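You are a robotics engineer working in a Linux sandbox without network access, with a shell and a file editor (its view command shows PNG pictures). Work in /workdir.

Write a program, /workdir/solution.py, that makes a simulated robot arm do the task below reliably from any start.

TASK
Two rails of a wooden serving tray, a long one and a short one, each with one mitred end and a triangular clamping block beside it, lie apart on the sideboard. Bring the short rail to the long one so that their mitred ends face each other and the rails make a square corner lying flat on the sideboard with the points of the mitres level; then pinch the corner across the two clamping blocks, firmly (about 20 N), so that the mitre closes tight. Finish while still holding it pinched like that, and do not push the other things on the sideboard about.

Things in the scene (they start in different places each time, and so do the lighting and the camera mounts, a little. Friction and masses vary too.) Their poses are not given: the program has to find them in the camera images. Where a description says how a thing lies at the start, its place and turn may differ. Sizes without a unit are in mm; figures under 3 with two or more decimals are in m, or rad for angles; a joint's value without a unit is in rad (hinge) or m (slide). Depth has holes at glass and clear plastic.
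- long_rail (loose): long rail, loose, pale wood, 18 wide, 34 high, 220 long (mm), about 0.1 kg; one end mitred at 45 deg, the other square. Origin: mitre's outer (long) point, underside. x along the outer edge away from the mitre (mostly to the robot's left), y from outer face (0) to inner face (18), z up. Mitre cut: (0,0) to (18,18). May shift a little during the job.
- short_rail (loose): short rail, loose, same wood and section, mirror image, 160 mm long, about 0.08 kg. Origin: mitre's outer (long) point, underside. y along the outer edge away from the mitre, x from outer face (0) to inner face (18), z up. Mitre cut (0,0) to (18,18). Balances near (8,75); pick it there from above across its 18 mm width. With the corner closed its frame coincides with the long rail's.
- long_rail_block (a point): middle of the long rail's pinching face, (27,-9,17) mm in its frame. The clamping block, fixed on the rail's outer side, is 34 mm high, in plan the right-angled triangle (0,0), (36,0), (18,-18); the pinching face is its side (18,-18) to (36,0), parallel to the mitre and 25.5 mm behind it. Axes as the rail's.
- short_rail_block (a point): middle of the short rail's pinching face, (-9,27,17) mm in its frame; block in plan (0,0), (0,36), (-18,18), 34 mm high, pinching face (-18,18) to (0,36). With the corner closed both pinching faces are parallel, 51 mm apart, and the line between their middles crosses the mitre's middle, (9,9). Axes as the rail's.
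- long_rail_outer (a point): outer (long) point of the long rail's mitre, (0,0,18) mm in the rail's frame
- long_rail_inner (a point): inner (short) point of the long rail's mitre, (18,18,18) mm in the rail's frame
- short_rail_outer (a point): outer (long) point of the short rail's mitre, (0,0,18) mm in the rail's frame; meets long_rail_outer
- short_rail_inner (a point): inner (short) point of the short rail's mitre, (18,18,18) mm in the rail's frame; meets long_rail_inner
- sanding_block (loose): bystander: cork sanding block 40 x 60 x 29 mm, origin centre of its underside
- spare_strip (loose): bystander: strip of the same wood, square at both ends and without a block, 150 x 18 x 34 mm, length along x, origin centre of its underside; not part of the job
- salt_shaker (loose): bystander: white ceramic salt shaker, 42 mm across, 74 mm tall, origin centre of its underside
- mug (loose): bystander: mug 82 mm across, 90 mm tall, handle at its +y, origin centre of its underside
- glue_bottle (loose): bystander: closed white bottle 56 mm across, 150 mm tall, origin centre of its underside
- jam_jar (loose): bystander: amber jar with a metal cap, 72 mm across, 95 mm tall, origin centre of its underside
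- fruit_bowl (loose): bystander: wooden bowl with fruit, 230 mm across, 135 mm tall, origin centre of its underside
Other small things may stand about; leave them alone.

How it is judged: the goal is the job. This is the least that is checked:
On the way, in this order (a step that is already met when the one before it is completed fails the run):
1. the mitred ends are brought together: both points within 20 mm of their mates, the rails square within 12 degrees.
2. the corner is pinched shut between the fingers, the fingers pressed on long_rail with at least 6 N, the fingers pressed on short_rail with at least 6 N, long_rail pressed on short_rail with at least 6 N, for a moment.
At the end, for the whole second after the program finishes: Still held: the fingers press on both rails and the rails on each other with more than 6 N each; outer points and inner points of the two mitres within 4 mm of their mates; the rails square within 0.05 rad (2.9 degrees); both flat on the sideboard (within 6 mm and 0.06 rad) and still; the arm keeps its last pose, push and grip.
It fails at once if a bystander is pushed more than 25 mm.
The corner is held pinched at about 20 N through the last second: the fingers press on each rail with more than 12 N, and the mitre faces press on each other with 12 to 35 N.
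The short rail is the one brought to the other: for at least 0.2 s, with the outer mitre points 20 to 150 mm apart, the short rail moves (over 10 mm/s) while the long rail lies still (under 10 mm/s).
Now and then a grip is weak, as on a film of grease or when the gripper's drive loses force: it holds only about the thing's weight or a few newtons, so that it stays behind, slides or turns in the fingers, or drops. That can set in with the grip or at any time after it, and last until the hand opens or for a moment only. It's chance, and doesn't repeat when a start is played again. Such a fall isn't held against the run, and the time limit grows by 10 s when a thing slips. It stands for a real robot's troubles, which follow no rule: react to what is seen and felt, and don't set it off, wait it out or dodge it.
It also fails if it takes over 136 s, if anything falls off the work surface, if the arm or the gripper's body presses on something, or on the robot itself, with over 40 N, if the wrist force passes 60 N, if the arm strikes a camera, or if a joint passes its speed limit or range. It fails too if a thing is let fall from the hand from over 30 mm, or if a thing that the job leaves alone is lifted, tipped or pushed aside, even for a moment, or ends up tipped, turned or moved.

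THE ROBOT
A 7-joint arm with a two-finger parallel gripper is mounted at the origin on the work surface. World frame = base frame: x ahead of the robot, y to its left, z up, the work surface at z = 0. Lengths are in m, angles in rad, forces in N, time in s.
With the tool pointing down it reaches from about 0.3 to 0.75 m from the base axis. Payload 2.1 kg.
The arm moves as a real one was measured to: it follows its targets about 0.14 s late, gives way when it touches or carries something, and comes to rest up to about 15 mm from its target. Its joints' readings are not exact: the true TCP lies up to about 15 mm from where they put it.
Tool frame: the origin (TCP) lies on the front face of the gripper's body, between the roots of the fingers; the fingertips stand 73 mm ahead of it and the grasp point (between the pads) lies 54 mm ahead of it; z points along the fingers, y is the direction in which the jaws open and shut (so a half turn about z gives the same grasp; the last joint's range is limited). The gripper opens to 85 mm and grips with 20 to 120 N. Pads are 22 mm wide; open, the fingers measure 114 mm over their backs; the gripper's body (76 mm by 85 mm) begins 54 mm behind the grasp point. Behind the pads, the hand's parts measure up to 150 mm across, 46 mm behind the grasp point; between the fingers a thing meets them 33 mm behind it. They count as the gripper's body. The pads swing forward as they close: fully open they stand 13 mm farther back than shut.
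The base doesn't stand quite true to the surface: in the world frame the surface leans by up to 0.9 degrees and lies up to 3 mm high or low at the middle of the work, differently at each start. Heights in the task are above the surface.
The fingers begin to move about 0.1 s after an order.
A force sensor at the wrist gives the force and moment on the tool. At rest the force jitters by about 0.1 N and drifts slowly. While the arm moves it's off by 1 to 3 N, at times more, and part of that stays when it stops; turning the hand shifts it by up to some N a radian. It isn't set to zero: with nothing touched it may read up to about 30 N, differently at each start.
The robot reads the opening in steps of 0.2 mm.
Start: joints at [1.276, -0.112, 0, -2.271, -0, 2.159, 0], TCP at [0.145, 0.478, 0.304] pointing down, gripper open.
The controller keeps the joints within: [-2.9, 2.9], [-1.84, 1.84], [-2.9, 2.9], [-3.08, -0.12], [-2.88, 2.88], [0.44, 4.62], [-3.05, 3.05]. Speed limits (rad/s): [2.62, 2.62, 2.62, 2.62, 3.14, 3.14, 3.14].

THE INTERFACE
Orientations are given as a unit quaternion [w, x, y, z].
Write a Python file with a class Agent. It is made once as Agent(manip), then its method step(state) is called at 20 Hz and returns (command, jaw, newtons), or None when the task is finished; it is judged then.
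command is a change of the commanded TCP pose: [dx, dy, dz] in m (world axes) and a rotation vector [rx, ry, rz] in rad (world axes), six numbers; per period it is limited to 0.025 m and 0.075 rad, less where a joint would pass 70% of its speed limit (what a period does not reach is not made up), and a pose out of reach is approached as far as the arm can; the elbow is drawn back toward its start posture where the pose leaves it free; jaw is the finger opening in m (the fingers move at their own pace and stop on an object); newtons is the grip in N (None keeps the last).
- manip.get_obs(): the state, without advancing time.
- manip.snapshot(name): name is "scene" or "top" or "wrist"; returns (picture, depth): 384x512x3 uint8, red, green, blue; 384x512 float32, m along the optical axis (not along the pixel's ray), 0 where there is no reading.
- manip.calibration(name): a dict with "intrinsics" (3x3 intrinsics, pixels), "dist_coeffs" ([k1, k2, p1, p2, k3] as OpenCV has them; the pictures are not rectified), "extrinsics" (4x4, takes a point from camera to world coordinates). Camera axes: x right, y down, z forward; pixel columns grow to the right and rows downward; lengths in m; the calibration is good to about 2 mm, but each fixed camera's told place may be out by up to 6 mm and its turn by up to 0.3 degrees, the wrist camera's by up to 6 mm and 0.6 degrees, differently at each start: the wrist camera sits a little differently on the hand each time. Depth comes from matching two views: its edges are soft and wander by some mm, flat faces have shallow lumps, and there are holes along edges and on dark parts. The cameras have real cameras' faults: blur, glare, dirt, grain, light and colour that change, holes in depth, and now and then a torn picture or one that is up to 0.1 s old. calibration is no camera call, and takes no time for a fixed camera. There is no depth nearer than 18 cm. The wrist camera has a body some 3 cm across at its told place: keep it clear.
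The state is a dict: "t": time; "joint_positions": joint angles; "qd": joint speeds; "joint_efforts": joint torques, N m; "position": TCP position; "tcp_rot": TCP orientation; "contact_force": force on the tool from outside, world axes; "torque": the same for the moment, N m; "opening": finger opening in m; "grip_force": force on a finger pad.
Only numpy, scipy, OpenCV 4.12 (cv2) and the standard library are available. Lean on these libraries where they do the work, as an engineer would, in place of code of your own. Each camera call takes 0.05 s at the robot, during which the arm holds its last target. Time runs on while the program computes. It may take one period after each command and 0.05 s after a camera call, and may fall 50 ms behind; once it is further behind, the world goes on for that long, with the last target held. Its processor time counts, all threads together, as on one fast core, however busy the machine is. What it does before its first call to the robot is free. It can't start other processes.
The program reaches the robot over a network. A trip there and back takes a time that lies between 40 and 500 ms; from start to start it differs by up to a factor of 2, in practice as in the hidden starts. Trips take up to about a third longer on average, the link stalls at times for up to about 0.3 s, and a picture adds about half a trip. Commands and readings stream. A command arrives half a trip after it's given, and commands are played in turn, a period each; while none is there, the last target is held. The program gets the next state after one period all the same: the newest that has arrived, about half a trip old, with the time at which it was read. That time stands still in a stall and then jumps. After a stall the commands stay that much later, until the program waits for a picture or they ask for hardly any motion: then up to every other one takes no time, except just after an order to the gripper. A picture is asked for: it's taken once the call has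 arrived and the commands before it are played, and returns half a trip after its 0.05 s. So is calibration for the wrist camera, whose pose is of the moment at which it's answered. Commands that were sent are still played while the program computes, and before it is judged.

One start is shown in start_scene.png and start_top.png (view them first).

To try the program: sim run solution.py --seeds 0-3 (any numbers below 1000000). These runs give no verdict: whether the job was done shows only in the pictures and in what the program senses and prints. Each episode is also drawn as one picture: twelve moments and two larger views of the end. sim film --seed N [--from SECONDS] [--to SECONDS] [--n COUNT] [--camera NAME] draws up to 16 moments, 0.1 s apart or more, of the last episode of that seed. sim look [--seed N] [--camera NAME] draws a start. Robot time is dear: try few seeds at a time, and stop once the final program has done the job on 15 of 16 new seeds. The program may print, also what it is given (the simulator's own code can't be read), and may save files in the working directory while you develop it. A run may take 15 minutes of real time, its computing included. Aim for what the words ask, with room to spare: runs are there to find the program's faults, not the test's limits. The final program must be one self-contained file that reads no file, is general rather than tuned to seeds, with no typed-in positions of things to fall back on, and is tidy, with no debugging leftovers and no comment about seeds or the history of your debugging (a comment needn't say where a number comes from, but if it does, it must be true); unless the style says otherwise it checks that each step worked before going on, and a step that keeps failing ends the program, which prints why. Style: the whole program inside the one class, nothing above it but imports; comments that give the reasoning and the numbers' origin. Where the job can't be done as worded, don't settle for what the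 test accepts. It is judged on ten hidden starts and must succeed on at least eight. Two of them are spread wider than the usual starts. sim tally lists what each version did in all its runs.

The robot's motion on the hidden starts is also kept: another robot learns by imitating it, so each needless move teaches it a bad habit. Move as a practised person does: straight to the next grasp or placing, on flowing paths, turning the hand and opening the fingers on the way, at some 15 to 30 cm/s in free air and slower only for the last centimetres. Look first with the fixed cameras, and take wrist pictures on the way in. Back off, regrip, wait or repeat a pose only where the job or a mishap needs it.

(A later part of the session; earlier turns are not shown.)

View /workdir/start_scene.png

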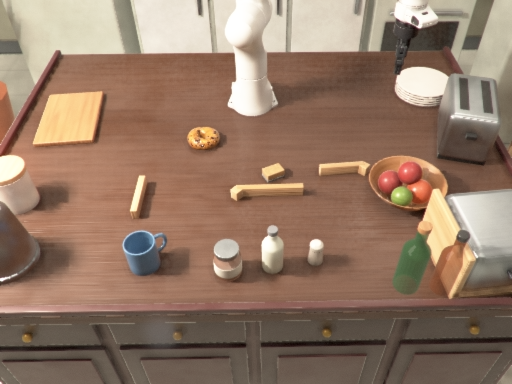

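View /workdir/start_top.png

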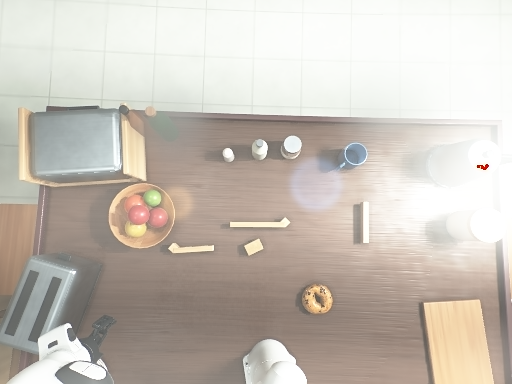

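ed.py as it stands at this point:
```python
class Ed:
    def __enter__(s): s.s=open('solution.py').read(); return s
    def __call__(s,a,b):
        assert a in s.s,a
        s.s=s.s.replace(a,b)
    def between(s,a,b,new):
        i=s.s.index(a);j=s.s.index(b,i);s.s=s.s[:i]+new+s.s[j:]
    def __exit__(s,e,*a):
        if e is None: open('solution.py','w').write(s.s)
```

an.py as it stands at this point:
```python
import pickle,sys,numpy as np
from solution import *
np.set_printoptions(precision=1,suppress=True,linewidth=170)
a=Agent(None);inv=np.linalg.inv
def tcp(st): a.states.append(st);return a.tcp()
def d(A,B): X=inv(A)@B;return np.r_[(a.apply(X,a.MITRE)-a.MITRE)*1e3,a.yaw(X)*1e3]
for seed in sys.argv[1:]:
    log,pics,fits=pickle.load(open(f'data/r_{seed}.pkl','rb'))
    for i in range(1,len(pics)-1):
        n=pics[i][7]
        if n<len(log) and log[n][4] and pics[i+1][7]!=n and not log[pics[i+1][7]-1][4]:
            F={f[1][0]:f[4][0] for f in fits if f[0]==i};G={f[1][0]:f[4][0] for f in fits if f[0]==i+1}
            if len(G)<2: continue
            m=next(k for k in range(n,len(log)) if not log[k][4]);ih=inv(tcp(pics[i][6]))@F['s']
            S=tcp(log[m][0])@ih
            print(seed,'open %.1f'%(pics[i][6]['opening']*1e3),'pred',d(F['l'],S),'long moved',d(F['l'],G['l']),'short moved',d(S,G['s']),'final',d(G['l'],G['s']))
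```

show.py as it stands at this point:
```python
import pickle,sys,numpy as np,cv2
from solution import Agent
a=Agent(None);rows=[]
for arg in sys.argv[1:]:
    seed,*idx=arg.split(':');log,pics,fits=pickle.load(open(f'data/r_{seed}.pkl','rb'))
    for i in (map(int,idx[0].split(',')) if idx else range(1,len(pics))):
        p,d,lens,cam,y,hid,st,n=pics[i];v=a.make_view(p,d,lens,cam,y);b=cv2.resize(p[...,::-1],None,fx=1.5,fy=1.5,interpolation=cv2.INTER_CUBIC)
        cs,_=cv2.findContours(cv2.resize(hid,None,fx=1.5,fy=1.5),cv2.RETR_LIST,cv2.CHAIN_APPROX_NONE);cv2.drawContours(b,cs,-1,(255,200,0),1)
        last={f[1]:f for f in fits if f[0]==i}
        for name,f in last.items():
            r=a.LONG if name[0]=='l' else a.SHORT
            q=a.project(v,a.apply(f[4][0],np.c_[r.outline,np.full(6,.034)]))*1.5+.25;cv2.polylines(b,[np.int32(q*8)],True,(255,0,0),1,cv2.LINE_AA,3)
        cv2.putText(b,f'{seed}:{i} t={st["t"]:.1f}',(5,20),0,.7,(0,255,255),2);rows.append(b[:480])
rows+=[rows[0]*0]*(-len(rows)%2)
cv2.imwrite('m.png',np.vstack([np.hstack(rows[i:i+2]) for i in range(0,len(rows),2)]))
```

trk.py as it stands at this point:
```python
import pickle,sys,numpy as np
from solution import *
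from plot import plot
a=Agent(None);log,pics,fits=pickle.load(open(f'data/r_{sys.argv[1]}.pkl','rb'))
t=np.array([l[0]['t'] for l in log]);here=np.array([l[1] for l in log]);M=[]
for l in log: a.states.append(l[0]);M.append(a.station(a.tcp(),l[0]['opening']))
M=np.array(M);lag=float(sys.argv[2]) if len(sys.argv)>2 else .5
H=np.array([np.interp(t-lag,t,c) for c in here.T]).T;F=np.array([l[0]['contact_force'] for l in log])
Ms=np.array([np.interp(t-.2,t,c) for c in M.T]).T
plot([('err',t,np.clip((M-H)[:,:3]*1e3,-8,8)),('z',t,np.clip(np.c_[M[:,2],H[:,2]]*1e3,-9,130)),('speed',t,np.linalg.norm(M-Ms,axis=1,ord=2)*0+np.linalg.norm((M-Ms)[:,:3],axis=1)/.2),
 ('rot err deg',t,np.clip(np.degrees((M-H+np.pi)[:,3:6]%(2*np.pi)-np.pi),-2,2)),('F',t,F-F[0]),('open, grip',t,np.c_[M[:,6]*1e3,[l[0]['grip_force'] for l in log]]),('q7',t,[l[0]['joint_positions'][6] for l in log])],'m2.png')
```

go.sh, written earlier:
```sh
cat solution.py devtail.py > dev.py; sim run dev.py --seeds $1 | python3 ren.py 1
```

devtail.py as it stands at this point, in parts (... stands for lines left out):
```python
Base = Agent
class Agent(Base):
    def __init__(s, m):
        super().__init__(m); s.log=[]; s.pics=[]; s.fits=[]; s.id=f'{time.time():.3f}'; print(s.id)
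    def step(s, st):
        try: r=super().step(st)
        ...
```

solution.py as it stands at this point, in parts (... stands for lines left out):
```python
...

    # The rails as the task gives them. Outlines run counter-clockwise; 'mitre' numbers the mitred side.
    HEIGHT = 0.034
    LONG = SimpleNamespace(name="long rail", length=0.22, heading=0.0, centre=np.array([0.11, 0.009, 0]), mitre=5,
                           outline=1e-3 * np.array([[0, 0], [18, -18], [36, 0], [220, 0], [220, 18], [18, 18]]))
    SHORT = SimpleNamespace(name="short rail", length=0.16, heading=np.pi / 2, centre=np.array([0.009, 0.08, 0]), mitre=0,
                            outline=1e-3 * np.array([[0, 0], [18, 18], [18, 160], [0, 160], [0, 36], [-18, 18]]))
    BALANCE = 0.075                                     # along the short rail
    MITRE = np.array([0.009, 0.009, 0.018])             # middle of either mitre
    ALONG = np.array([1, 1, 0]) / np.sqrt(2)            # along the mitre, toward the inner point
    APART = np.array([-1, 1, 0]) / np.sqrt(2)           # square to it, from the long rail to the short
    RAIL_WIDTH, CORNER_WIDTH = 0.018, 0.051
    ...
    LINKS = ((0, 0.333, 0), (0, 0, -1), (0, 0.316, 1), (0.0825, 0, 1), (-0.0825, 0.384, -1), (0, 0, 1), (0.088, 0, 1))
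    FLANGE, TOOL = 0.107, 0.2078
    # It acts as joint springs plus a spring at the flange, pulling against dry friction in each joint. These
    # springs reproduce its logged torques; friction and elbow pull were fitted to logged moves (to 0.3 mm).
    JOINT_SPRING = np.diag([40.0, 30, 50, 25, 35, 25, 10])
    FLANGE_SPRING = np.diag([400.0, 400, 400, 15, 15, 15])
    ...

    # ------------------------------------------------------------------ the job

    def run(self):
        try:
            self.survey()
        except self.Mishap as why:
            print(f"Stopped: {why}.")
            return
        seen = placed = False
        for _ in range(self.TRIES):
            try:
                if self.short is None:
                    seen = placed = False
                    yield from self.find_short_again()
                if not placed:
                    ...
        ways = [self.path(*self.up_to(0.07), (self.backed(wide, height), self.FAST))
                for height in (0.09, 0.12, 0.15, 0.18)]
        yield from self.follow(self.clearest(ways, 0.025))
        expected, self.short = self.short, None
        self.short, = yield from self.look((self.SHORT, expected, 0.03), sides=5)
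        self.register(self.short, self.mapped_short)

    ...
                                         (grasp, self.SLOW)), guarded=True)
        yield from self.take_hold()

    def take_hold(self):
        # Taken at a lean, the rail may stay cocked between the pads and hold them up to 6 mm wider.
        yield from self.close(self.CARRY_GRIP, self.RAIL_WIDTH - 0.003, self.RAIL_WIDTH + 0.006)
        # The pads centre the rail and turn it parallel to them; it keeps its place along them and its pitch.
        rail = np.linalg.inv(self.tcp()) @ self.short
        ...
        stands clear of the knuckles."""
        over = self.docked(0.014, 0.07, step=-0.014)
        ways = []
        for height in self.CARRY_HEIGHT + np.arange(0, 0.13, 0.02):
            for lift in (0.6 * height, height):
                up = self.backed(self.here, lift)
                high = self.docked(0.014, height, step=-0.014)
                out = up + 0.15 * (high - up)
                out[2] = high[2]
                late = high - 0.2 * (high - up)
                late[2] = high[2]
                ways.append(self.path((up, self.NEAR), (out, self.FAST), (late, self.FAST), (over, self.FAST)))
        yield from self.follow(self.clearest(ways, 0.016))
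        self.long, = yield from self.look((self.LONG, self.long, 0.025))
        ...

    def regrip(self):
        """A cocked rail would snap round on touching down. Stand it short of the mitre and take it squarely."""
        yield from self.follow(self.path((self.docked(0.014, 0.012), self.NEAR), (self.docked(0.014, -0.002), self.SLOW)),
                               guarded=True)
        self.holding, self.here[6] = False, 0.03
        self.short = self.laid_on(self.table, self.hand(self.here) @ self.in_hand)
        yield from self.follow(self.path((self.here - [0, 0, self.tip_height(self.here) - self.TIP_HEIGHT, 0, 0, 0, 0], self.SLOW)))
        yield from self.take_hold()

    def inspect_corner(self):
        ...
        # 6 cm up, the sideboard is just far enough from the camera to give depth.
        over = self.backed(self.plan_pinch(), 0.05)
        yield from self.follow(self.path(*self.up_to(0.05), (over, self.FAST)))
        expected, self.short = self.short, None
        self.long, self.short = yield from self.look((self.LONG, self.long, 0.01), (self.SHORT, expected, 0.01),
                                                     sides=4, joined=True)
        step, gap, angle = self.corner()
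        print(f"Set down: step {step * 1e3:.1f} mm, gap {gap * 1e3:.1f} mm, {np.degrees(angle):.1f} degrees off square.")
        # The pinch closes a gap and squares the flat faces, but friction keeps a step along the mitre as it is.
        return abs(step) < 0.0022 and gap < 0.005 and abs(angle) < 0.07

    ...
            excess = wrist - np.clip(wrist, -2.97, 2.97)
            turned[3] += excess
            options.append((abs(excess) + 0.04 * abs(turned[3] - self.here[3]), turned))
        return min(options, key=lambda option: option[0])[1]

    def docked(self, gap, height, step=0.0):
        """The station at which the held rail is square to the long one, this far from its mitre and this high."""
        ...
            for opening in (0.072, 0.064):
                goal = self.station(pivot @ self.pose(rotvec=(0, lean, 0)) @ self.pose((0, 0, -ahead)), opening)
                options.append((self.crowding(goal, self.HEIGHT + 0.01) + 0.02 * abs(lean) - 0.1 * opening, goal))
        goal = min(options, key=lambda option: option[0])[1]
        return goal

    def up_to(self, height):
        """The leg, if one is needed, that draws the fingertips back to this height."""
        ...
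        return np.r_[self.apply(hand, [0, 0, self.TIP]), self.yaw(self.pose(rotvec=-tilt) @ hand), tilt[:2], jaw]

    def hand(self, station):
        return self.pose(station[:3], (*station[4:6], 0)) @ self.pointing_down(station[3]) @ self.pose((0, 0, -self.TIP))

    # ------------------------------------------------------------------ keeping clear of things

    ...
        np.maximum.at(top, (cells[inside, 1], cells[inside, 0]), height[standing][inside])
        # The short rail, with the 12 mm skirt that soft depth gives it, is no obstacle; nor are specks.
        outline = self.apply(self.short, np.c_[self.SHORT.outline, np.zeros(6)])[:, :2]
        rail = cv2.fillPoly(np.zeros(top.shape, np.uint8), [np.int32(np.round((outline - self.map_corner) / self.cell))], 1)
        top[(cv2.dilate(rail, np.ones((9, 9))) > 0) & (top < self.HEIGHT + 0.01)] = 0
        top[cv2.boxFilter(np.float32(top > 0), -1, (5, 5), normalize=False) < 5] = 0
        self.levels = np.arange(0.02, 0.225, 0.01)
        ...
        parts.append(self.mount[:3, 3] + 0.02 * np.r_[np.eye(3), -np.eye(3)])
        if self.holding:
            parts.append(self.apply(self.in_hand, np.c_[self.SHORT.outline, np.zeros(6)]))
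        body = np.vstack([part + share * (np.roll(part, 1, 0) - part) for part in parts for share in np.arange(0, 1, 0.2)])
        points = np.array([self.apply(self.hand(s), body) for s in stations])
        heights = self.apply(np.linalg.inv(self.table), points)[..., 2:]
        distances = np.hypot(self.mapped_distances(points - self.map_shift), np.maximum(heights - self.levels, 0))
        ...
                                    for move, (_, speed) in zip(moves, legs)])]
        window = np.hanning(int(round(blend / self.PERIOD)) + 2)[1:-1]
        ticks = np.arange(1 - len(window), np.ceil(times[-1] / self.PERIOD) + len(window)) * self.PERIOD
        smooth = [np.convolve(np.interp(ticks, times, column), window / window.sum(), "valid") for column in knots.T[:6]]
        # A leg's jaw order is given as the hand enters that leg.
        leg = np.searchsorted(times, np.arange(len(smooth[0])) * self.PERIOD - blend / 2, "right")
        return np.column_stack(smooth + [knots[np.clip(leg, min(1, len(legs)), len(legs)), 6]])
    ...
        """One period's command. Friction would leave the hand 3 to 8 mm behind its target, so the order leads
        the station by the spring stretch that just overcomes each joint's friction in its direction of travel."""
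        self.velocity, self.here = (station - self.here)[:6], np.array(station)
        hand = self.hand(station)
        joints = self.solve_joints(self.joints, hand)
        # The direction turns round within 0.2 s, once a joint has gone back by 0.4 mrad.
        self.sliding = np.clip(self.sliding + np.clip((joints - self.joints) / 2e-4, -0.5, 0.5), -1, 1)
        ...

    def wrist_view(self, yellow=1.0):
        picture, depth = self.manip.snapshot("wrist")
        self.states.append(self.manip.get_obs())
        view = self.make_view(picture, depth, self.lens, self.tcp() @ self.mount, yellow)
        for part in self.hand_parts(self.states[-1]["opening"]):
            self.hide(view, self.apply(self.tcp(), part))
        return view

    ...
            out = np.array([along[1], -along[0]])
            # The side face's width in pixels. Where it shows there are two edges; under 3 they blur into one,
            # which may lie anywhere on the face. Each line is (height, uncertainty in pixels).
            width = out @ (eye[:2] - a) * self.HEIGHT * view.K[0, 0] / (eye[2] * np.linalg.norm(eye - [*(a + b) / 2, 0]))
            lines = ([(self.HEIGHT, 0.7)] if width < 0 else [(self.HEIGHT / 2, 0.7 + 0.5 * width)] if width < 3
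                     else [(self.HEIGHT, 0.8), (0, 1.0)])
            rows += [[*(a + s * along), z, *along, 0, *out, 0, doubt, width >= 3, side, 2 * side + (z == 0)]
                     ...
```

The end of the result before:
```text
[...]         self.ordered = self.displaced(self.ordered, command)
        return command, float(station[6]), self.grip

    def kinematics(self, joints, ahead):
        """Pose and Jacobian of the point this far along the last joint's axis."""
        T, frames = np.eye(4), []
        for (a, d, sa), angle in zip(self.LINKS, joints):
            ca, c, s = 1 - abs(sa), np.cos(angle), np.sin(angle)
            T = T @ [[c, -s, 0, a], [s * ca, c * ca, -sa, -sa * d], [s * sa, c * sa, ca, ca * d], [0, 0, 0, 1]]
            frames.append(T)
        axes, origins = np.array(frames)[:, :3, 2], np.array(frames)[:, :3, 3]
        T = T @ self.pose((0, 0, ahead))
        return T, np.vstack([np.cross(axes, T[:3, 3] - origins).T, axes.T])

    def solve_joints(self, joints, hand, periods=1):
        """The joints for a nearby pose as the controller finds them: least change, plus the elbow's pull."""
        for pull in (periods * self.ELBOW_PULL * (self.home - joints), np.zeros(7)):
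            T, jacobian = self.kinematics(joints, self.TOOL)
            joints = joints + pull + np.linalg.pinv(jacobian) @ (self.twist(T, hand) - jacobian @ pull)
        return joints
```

```bash
cd /workdir; cat > n2.py <<'E'
import pickle,numpy as np
from solution import *
np.set_printoptions(precision=2,suppress=True,linewidth=190)
a=Agent(None);log,pics,fits=pickle.load(open('data/r_1.pkl','rb'));a.home=j=log[0][0]['joint_positions']
for i,l in enumerate(log[:-10]):
    j=a.solve_joints(j,l[2])
    if i%8==0 and (abs(j[6])>2.6 or 20<l[0]['t']<23):
        s=log[i+10][0];a.states.append(s);print(round(s['t'],1),j,s['joint_positions'],(a.twist(a.hand(l[1]),a.tcp())*1e3).round(0))
E
python3 n2.py
```

```text
6.2 [ 0.67  0.4  -0.23 -1.94  0.52  2.24  2.63] [ 0.73  0.31 -0.24 -2.06  0.47  2.3   2.41] [-29.   9.  11.  20. -77. 256.]
7.5 [ 0.61  0.43 -0.2  -1.91  0.49  2.24  2.79] [ 0.62  0.42 -0.21 -1.92  0.51  2.25  2.77] [-0. -1. -1. -2. -2. -1.]
7.9 [ 0.56  0.39 -0.14 -1.95  0.47  2.26  2.79] [ 0.62  0.42 -0.21 -1.92  0.51  2.25  2.77] [-0. -1. -1. -3. -1. -4.]
12.7 [-0.03  0.52  0.54 -2.   -0.06  2.45 -2.85] [-0.    0.51  0.51 -1.98 -0.04  2.43 -2.57] [   2.   -3.    1.  -28.   54. -274.]
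13.1 [ 0.02  0.57  0.5  -1.98 -0.08  2.49 -3.11] [-0.05  0.54  0.57 -1.99 -0.14  2.44 -2.96] [  3.  -6.  19. -28.   7. -93.]
13.5 [ 0.09  0.61  0.43 -1.96 -0.03  2.53 -3.14] [-0.08  0.63  0.6  -1.98 -0.21  2.5  -3.  ] [ -1.  -2.   6.   1.   5. -12.]
13.9 [ 0.14  0.57  0.39 -1.98  0.01  2.53 -3.17] [-0.08  0.66  0.6  -1.98 -0.22  2.52 -3.  ] [-0.  0.  0.  8.  7. -9.]
14.3 [ 0.18  0.56  0.35 -1.98  0.05  2.51 -3.2 ] [-0.08  0.65  0.6  -1.97 -0.22  2.51 -3.  ] [ 1.  1.  4.  7.  4. -7.]
14.7 [ 0.21  0.56  0.32 -1.98  0.09  2.5  -3.22] [-0.08  0.65  0.6  -1.97 -0.22  2.51 -3.  ] [ 0.  0.  4.  4.  7. -6.]
15.1 [ 0.22  0.5   0.29 -2.01  0.12  2.48 -3.24] [-0.08  0.65  0.61 -1.97 -0.22  2.5  -3.  ] [ -2.   5. -13.   8.   8.  -4.]
15.5 [ 0.25  0.36  0.22 -2.07  0.19  2.4  -3.04] [-0.14  0.59  0.66 -1.98 -0.2   2.44 -2.97] [  5.  26. -24.  40. -23. 176.]
15.9 [ 0.27  0.24  0.11 -2.17  0.22  2.38 -2.62] [-0.18  0.42  0.63 -2.07 -0.04  2.4  -2.72] [  8.  38.  -7.  63. -32. 285.]
20.8 [-0.05  0.28 -0.11 -2.41  0.06  2.69 -0.1 ] [-0.15  0.25 -0.03 -2.43  0.01  2.68 -0.09] [-3. -4.  5.  1. -1.  0.]
21.2 [-0.07  0.3  -0.1  -2.4   0.05  2.7  -0.09] [-0.15  0.28 -0.03 -2.42  0.01  2.7  -0.08] [-1. -4.  3.  1. -0. -1.]
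21.6 [-0.08  0.27 -0.09 -2.42  0.04  2.7  -0.09] [-0.15  0.28 -0.03 -2.42  0.01  2.7  -0.08] [-0. -4.  3.  0. -2. -1.]
22.0 [-0.09  0.26 -0.08 -2.44  0.03  2.7  -0.08] [-0.15  0.28 -0.03 -2.42  0.01  2.7  -0.08] [ 0. -4.  3.  0. -3. -1.]
22.4 [-0.1   0.25 -0.07 -2.45  0.02  2.71 -0.07] [-0.15  0.28 -0.02 -2.42  0.01  2.7  -0.08] [ 1. -5.  3.  2. -4. -2.]
22.8 [-0.1   0.25 -0.06 -2.45  0.02  2.71 -0.06] [-0.15  0.28 -0.02 -2.42  0.01  2.7  -0.07] [ 1. -4.  3.  2. -4. -3.]
23.2 [-0.11  0.25 -0.05 -2.45  0.01  2.71 -0.06] [-0.15  0.28 -0.02 -2.42  0.01  2.7  -0.07] [ 1. -4.  3.  2. -4. -3.]
```

```bash
cd /workdir; python3 - <<'E'
from ed import Ed
with Ed() as r:
    r("""        self.states.append(self.manip.get_obs())
""","""        self.states.append(self.manip.get_obs())
        # The arm is at rest, which is the moment to take over the real elbow: near a joint limit it strays.
        self.joints = self.solve_joints(np.array(self.states[-1]["joint_positions"]), self.hand(self.here), periods=0)
""")
    r.between("    LONG = SimpleNamespace(","    BALANCE =","""    LONG = SimpleNamespace(
        name="long rail", length=0.22, heading=0.0, centre=np.array([0.11, 0.009, 0]), mitre=5,
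        outline=1e-3 * np.array([[0, 0], [18, -18], [36, 0], [220, 0], [220, 18], [18, 18]]))
    SHORT = SimpleNamespace(
        name="short rail", length=0.16, heading=np.pi / 2, centre=np.array([0.009, 0.08, 0]), mitre=0,
        outline=1e-3 * np.array([[0, 0], [18, 18], [18, 160], [0, 160], [0, 36], [-18, 18]]))
""")
    r("fitted to logged moves (to 0.3 mm).","fitted to logged moves.")
    r("""        yield from self.follow(self.path((self.docked(0.014, 0.012), self.NEAR), (self.docked(0.014, -0.002), self.SLOW)),
                               guarded=True)
""","""        down = self.path((self.docked(0.014, 0.012), self.NEAR), (self.docked(0.014, -0.002), self.SLOW))
        yield from self.follow(down, guarded=True)
""")
    r("""        yield from self.follow(self.path((self.here - [0, 0, self.tip_height(self.here) - self.TIP_HEIGHT, 0, 0, 0, 0], self.SLOW)))
""","""        deeper = self.backed(self.here, self.TIP_HEIGHT - self.tip_height(self.here))
        yield from self.follow(self.path((deeper, self.SLOW)))
""")
    r("""        print(f"Set down: step {step * 1e3:.1f} mm, gap {gap * 1e3:.1f} mm, {np.degrees(angle):.1f} degrees off square.")
""","""        print(f"Set down: step {step * 1e3:.1f} mm, gap {gap * 1e3:.1f} mm, "
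              f"{np.degrees(angle):.1f} degrees off square.")
""")
    r("""        goal = min(options, key=lambda option: option[0])[1]
        return goal
""","""        return min(options, key=lambda option: option[0])[1]
""")
    r("""        return self.pose(station[:3], (*station[4:6], 0)) @ self.pointing_down(station[3]) @ self.pose((0, 0, -self.TIP))
""","""        tips = self.pose(station[:3], (*station[4:6], 0)) @ self.pointing_down(station[3])
        return tips @ self.pose((0, 0, -self.TIP))
""")
    r("""        rail = cv2.fillPoly(np.zeros(top.shape, np.uint8), [np.int32(np.round((outline - self.map_corner) / self.cell))], 1)
""","""        outline = np.int32(np.round((outline - self.map_corner) / self.cell))
        rail = cv2.fillPoly(np.zeros(top.shape, np.uint8), [outline], 1)
""")
    r("""(np.roll(part, 1, 0) - part) for part in parts for share in np.arange(0, 1, 0.2)])""","""(np.roll(part, 1, 0) - part)
                          for part in parts for share in np.arange(0, 1, 0.2)])""")
    r("""window / window.sum(), "valid") for column in knots.T[:6]]""","""window / window.sum(), "valid")
                  for column in knots.T[:6]]""")
    r("""            width = out @ (eye[:2] - a) * self.HEIGHT * view.K[0, 0] / (eye[2] * np.linalg.norm(eye - [*(a + b) / 2, 0]))
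""","""            distance = np.linalg.norm(eye - [*(a + b) / 2, 0])
            width = out @ (eye[:2] - a) / eye[2] * self.HEIGHT * view.K[0, 0] / distance
""")
    r("""    def take_hold(self):
""","""    def take_hold(self):
        \"\"\"Shut the fingers on the short rail and note how it then sits in the hand.\"\"\"
""")
    r("""        ways = []
        for height in self.CARRY_HEIGHT""","""        # Low ways first, as a rail that slips has less far to fall: up, out to the height, across, and in.
        ways = []
        for height in self.CARRY_HEIGHT""")
    r("""                out = up + 0.15 * (high - up)
                out[2] = high[2]
                late = high - 0.2 * (high - up)
                late[2] = high[2]
""","""                out, late = up + 0.15 * (high - up), up + 0.8 * (high - up)
                out[2] = late[2] = high[2]
""")
    r("""    def run(self):
""","""    def run(self):
        \"\"\"Each step checks itself. After a mishap the job is taken up at the first step that no longer holds.\"\"\"
""")
    r("        seen = placed = False\n        for _ in range(self.TRIES)","        seen = placed = False       # the short rail has just been measured; it lies at the corner\n        for _ in range(self.TRIES)")
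    r("""        expected, self.short = self.short, None
        self.short, = yield""","""        expected, self.short = self.short, None     # lost, unless the picture shows it
        self.short, = yield""")
    r("    TRIES = 5\n","    TRIES = 5                               # of up to 20 s each, within the 136 s allowed\n")
    r("""        hand = self.hand(station)
        joints = self.solve""","""        hand = self.hand(station)
        joints = self.solve""")
E
awk 'length>120{print FNR}' solution.py; grep -n DBG solution.py; sed -n '/def correct_mount/,/def search/p' solution.py; sim run solution.py --seeds 16,1000-1007
```

```text
    def correct_mount(self):
        """The wrist camera sits up to 6 mm from its told place. The fingers are too near to give depth, and
        the corner of their hole is the left pad's tip: move the camera so that the tip is seen where it is."""
        opening = self.states[-1]["opening"]
        tip = self.apply(np.linalg.inv(self.mount), [-0.011, opening / 2, self.fingertip(opening)])
        K = self.lens["intrinsics"]
        told = (K @ tip)[:2] / tip[2]
        col, row = np.round(told).astype(int)
        for _ in range(3):
            hole = cv2.medianBlur(np.uint8(self.manip.snapshot("wrist")[1] == 0), 3)
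            top = row + 15 - np.median(hole[row - 15:row + 16, col - 35:col - 15].sum(0)) + 0.5
            # The hole overlaps the pad by 2 pixels: with that taken off, a held rail is seen midway between the pads.
            edge = col - 15 + np.median(hole[int(top) + 2:int(top) + 9, col - 15:col + 16].sum(1)) - 2.5
            shift = (np.array([edge, top]) - told) / np.diag(K)[:2] * tip[2]
            if np.all(abs(shift) < 0.01):
                ray, shift = tip / np.linalg.norm(tip), np.r_[shift, 0]
                self.mount = self.mount @ self.pose(ray * (ray @ shift) - shift)
                return
        raise self.Mishap("the wrist camera does not show the fingers where they should be")

    def fixed_view(self, name):
        # From afar the rails are often overexposed and lose their colour, so brightness alone is used.
        lens = self.manip.calibration(name)
        return self.make_view(*self.manip.snapshot(name), lens, lens["extrinsics"], yellow=0.0)

    def wrist_view(self, yellow=1.0):
        picture, depth = self.manip.snapshot("wrist")
        self.states.append(self.manip.get_obs())
        # The arm is at rest, which is the moment to take over the real elbow: near a joint limit it strays.
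        self.joints = self.solve_joints(np.array(self.states[-1]["joint_positions"]), self.hand(self.here), periods=0)
        view = self.make_view(picture, depth, self.lens, self.tcp() @ self.mount, yellow)
        for part in self.hand_parts(self.states[-1]["opening"]):
            self.hide(view, self.apply(self.tcp(), part))
        return view

    def hide(self, view, corners):
        hull = cv2.convexHull(np.int32(np.round(self.project(view, corners))))
        cv2.fillConvexPoly(view.hidden, hull, 1)
        cv2.polylines(view.hidden, [hull], True, 1, 7)

    def look(self, *wanted, sides=3, joined=False):
        """Measure each (rail, expected pose, how far off it may be) from the wrist, and the held rail too.
        Three sides, two along a rail and one across it, are the least that fix its pose. A picture that
        does not fit may be torn or glaring: another is taken and searched more widely."""
        yield from self.hold(0.25)      # the arm is 0.14 s late, and a picture may be 0.1 s old
        for yellow, wider in ((1.0, 0.0), (1.0, 0.01), (0.0, 0.02)):
            view = self.wrist_view(yellow)
            self.check_hold()
            if view.table is not None:
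                self.table = view.table
            found = []
            if self.holding:
                found.append((self.SHORT, *self.fit_held(view)))
                self.hide(view, self.apply(found[0][1], np.c_[self.SHORT.outline, np.full(6, self.HEIGHT)]))
            for rail, expected, reach in wanted:
                T = self.search(view, rail, self.laid_on(self.table, expected), reach + wider, 0.05 + 5 * wider, joined)
                found.append((rail, *self.fit(view, rail, T, joined=joined)))
            missing = [rail.name for rail, _, shares in found if (shares > 0.4).sum() < sides or shares.mean() < 0.6]
            if not missing:
                if self.holding:
                    self.in_hand = np.linalg.inv(self.tcp()) @ found.pop(0)[1]
                return [T for _, T, _ in found]
        raise self.Mishap(f"the wrist camera does not show the {missing[0]} where it should be")

    def fit_held(self, view):
        """The held rail's pose. Its height and pitch show only faintly, in its width (to some 5 mm and 0.06 rad), so
        they are taken from the grasp unless the picture says that it has slid down or turned by more."""
        expected = self.search(view, self.SHORT, self.tcp() @ self.in_hand, 0.012, 0.0)
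        free, shares = self.fit(view, self.SHORT, expected, lift=0.01, pitch=0.15)
        change = np.linalg.inv(expected) @ free
        sunk = self.apply(change, [0.009, self.BALANCE, self.HEIGHT])[2] - self.HEIGHT
        if sunk < -0.005 or abs(change[2, 1]) > 0.1:
            return free, shares
        return self.fit(view, self.SHORT, expected)

    def make_view(self, picture, depth, lens, camera, yellow):
        """A picture reduced to paleness, with its depth as points and as heights over the sideboard. Counting
        yellowness as pale tells the wood from the white glare on the sideboard."""
        green, blue = np.float32(picture[..., 1]), np.float32(picture[..., 2])
        view = SimpleNamespace(pale=cv2.GaussianBlur(green + yellow * (green - blue), (0, 0), 0.7), camera=camera,
                               K=lens["intrinsics"], k1=lens["dist_coeffs"][0], table=None,
                               hidden=np.zeros(depth.shape, np.uint8))
        rays = cv2.initInverseRectificationMap(view.K, lens["dist_coeffs"], np.eye(3), np.eye(3), depth.shape[::-1],
                                               cv2.CV_32FC2)[0]
        view.cloud = self.apply(camera, np.dstack([rays * depth[..., None], depth]))
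        view.cloud[depth == 0] = np.nan
        # The sideboard is the plane through most of the points near z = 0 within reach of the arm.
        points = view.cloud[::4, ::4].reshape(-1, 3)
        points = points[(abs(points[:, 2]) < 0.04) & (np.linalg.norm(points[:, :2], axis=1) < 0.85)]
        if len(points) > 2000:
            A = np.c_[points[:, :2], np.ones(len(points))]
            plane = np.array([0, 0, np.median(points[:, 2])])
            for band in (0.012, 0.008, 0.005, 0.004):
                near = abs(A @ plane - points[:, 2]) < band
                plane = np.linalg.lstsq(A[near], points[near, 2], rcond=None)[0]
            view.table = self.pose((0, 0, plane[2]), (plane[1], -plane[0], 0))
            view.height = np.float32(view.cloud[..., 2] - view.cloud[..., :2] @ plane[:2] - plane[2])
        return view

    def find(self, view, rail, long=None, new=False):
        """Find a rail anywhere in a view (not on the long rail; if 'new', not on anything mapped), or None.
        Depth shows bars of its size; the picture's edges tell which has the mitre and block, and at which end."""
        if view.table is None:
            return None
        cell, corner = 0.004, np.array([0.1, -0.65])
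        grid = np.stack(np.meshgrid(np.arange(190), np.arange(325)), -1) * cell + corner
        pixels = self.project(view, self.apply(view.table, np.dstack([grid, np.full(grid.shape[:2], self.HEIGHT)])))
        height = self.sample(view.height, pixels, np.nan, cv2.INTER_NEAREST)
        top = np.float32(np.nan_to_num(np.interp(height, [0.008, 0.026, 0.044, 0.056], [0, 1, 1, 0]), nan=0.3))
        if long is not None:
            outline = self.apply(np.linalg.inv(view.table) @ long, np.c_[self.LONG.outline, np.zeros(6)])[:, :2]
            cv2.fillPoly(top, [np.int32(np.round((outline - corner) / cell))], 0)
        if new:
            top[self.mapped_distances(grid)[..., 0] < 0.015] = 0
        angles = np.radians(np.arange(0, 180, 5))
        x, y = np.meshgrid(*[np.arange(-32, 33) * cell] * 2)
        scores = []
        for a in angles:
            beyond = np.maximum(abs(x * np.cos(a) + y * np.sin(a)) - rail.length / 2,
                                abs(y * np.cos(a) - x * np.sin(a)) - self.RAIL_WIDTH / 2)
            bar, ring = beyond < 0, abs(beyond - 0.012) < 0.006
            scores.append(cv2.filter2D(top, -1, np.float32(bar / bar.sum() - ring / ring.sum())))
        best, which = np.max(scores, 0), np.argmax(scores, 0)
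        results = [(0, None)] * 2
        for _ in range(3):
            _, bar_score, _, (col, row) = cv2.minMaxLoc(best)
            if bar_score < 0.4:
                break
            cv2.circle(best, (col, row), 15, 0, -1)
            for flip in (0, np.pi):
                heading = angles[which[row, col]] + flip - rail.heading
                T = view.table @ self.pose((*grid[row, col], 0), (0, 0, heading)) @ self.pose(-rail.centre)
                T, shares = self.fit(view, rail, self.search(view, rail, T, 0.03 if new else 0.014, 0.05), strict=True)
                results.append((shares.sum() / max(len(shares), 5) + 0.5 * bar_score, T))
        # On recorded pictures the right pose scored 1.15 to 1.45, well ahead of the next, while the spare strip
        # scored up to 1.2, much the same either way round. A new bar has no such rival and may be partly hidden.
        (score, T), (runner_up, _) = sorted(results, key=lambda result: -result[0])[:2]
        return T if score + min(score - runner_up, 0.3) > (1.1 if new else 1.35) else None

    def search(self, view, rail, T, reach, turn, joined=False):
seed 16: ran (32.6 s, 1.27 s of it while the program computed)
  peaks (forces smoothed over 0.04 s; joint_speed as a share of its limit): {'wrist_N': 5.72, 'joint_speed': 0.5}
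  printed:
    Set down: step -3.4 mm, gap 2.8 mm, -3.5 degrees off square.
    Set down: step 1.0 mm, gap 0.2 mm, -0.1 degrees off square.
    Pinched: step 1.6 mm, -0.2 degrees off square, 50.7 mm across, 21.9 N.
seed 1000: ran (24.25 s, 0.85 s of it while the program computed)
  peaks (forces smoothed over 0.04 s; joint_speed as a share of its limit): {'wrist_N': 9.28, 'joint_speed': 0.38}
  printed:
    Set down: step -0.4 mm, gap 1.6 mm, -0.7 degrees off square.
    Pinched: step 0.6 mm, -0.2 degrees off square, 50.5 mm across, 21.7 N.
seed 1001: ran (22.27 s, 0.95 s of it while the program computed)
  peaks (forces smoothed over 0.04 s; joint_speed as a share of its limit): {'wrist_N': 4.3, 'joint_speed': 0.47}
  printed:
    Set down: step 0.1 mm, gap 0.9 mm, -0.2 degrees off square.
    Pinched: step 0.9 mm, 0.2 degrees off square, 50.5 mm across, 22.8 N.
seed 1002: ran (22.82 s, 0.94 s of it while the program computed)
  peaks (forces smoothed over 0.04 s; joint_speed as a share of its limit): {'wrist_N': 4.83, 'joint_speed': 0.42}
  printed:
    Set down: step 0.1 mm, gap 0.9 mm, -0.3 degrees off square.
    Pinched: step 0.1 mm, 0.1 degrees off square, 50.5 mm across, 22.0 N.
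seed 1003: ran (21.82 s, 0.92 s of it while the program computed)
  peaks (forces smoothed over 0.04 s; joint_speed as a share of its limit): {'wrist_N': 6.06, 'joint_speed': 0.36}
  printed:
    Set down: step 0.4 mm, gap 0.6 mm, 0.4 degrees off square.
    Pinched: step 0.1 mm, -0.0 degrees off square, 50.5 mm across, 23.6 N.
seed 1004: ran (20.16 s, 0.93 s of it while the program computed)
  peaks (forces smoothed over 0.04 s; joint_speed as a share of its limit): {'wrist_N': 4.82, 'joint_speed': 0.41}
  printed:
    Set down: step 0.0 mm, gap -0.2 mm, -0.1 degrees off square.
    Pinched: step 0.2 mm, 0.0 degrees off square, 50.5 mm across, 22.8 N.
seed 1005: ran (36.58 s, 1.36 s of it while the program computed)
  peaks (forces smoothed over 0.04 s; joint_speed as a share of its limit): {'wrist_N': 5.16, 'joint_speed': 0.42}
  printed:
    Set down: step 1.8 mm, gap 1.2 mm, -0.2 degrees off square.
    19.1 s: the pinch is not good: step 3.4 mm, 0.0 degrees off square, 50.5 mm across, 22.1 N.
    Set down: step 2.2 mm, gap 1.1 mm, -0.1 degrees off square.
    Set down: step 0.9 mm, gap 1.2 mm, 1.0 degrees off square.
    Pinched: step 2.2 mm, 0.0 degrees off square, 50.5 mm across, 21.8 N.
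seed 1006: ran (24.51 s, 0.99 s of it while the program computed)
  peaks (forces smoothed over 0.04 s; joint_speed as a share of its limit): {'wrist_N': 4.82, 'joint_speed': 0.38}
  printed:
    Set down: step 0.9 mm, gap 0.7 mm, 0.3 degrees off square.
    Pinched: step 0.2 mm, 0.2 degrees off square, 50.5 mm across, 23.1 N.
seed 1007: ran (22.26 s, 0.98 s of it while the program computed)
  peaks (forces smoothed over 0.04 s; joint_speed as a share of its limit): {'wrist_N': 5.06, 'joint_speed': 0.35}
  printed:
    Set down: step 1.0 mm, gap 0.5 mm, 0.9 degrees off square.
    Pinched: step 1.4 mm, 0.2 degrees off square, 50.5 mm across, 22.8 N.
seed 16 drawn, picture: /workdir/pics/film_67_16.png
seed 1000 drawn, picture: /workdir/pics/film_67_1000.png
seed 1001 drawn, picture: /workdir/pics/film_67_1001.png
seed 1002 drawn, picture: /workdir/pics/film_67_1002.png
seed 1003 drawn, picture: /workdir/pics/film_67_1003.png
seed 1004 drawn, picture: /workdir/pics/film_67_1004.png
seed 1005 drawn, picture: /workdir/pics/film_67_1005.png
seed 1006 drawn, picture: /workdir/pics/film_67_1006.png
seed 1007 drawn, picture: /workdir/pics/film_67_1007.png
9 run
```

View /workdir/pics/film_67_1005.png

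```bash
cd /workdir; sed -i "s/s.id=f'{time.time():.3f}'/s.id=f'{time.time()+np.random.default_rng().integers(99999):.3f}'/" devtail.py; bash go.sh 16,1005 | grep -v drawn; python3 an.py 16 1005; python3 show.py 16:1,2,3 1005:2,3,4; python3 trk.py 16 .55
```

View /workdir/m.png

View /workdir/m2.png

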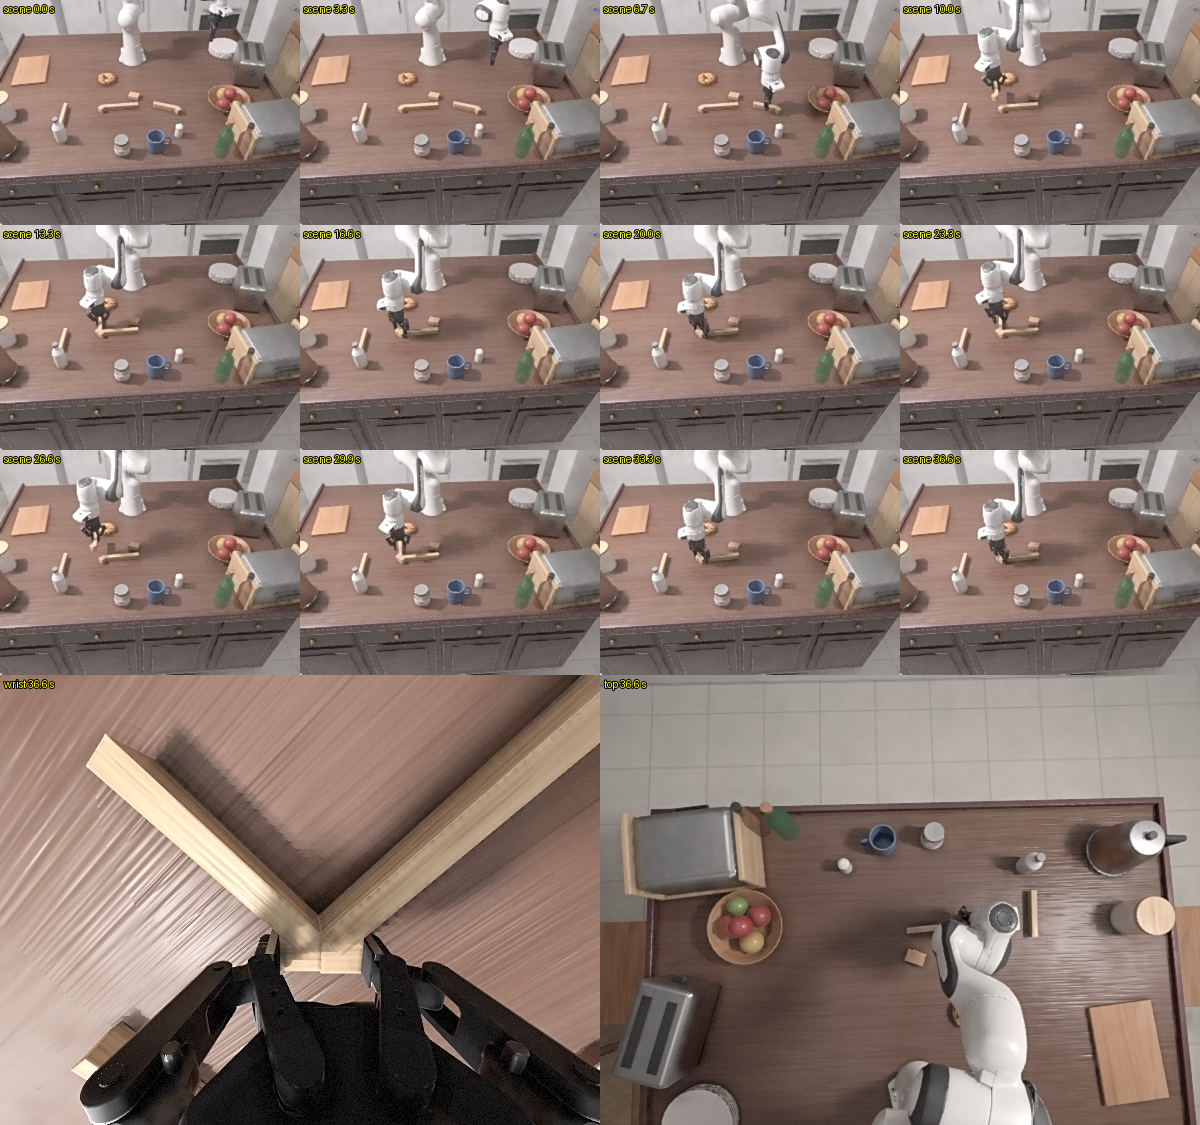

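```text
seed 16: ran (32.37 s, 1.01 s of it while the program computed)
  peaks (forces smoothed over 0.04 s; joint_speed as a share of its limit): {'wrist_N': 5.69, 'joint_speed': 0.5}
  printed:
    1799230004.483
    Set down: step -3.5 mm, gap 2.9 mm, -3.5 degrees off square.
    Set down: step 1.3 mm, gap 0.3 mm, -0.3 degrees off square.
    Pinched: step 1.8 mm, -0.2 degrees off square, 50.5 mm across, 21.8 N.
seed 1005: ran (36.47 s, 1.26 s of it while the program computed)
  peaks (forces smoothed over 0.04 s; joint_speed as a share of its limit): {'wrist_N': 5.0, 'joint_speed': 0.42}
  printed:
    1799315919.542
    Set down: step 2.0 mm, gap 1.2 mm, -0.1 degrees off square.
    19.1 s: the pinch is not good: step 3.4 mm, 0.0 degrees off square, 50.5 mm across, 22.1 N.
    Set down: step 2.3 mm, gap 1.1 mm, -0.1 degrees off square.
    Set down: step 0.9 mm, gap 1.2 mm, 1.1 degrees off square.
    Pinched: step 2.6 mm, 0.0 degrees off square, 50.5 mm across, 21.5 N.
2 run

16 open 17.2 pred [-1.6  1.6  2.5  0.7] long moved [ 0.  -0.2  1.2  1.2] short moved [ -2.9  -2.2  -1.3 -60.7] final [ -4.5  -0.4  -0.  -61.2]
16 open 17.4 pred [-1.8  2.  -0.5 -0.2] long moved [-1.4 -0.7 -0.5  2.5] short moved [ 1.1 -1.6 -0.  -2.8] final [ 0.8  1.1 -0.  -5.5]
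1005 open 17.2 pred [-1.3  1.3 -0.6  0.8] long moved [ 1.  -2.7  0.8  8.8] short moved [ 2.8 -1.8  1.4  5.6] final [ 0.6  2.2 -0.  -2.4]
1005 open 17.2 pred [-2.3  1.4  0.4 -0.7] long moved [ 1.9 -1.9  0.6 -0.9] short moved [ 4.  -1.9  0.1 18.5] final [-0.2  1.5 -0.  18.7]
```

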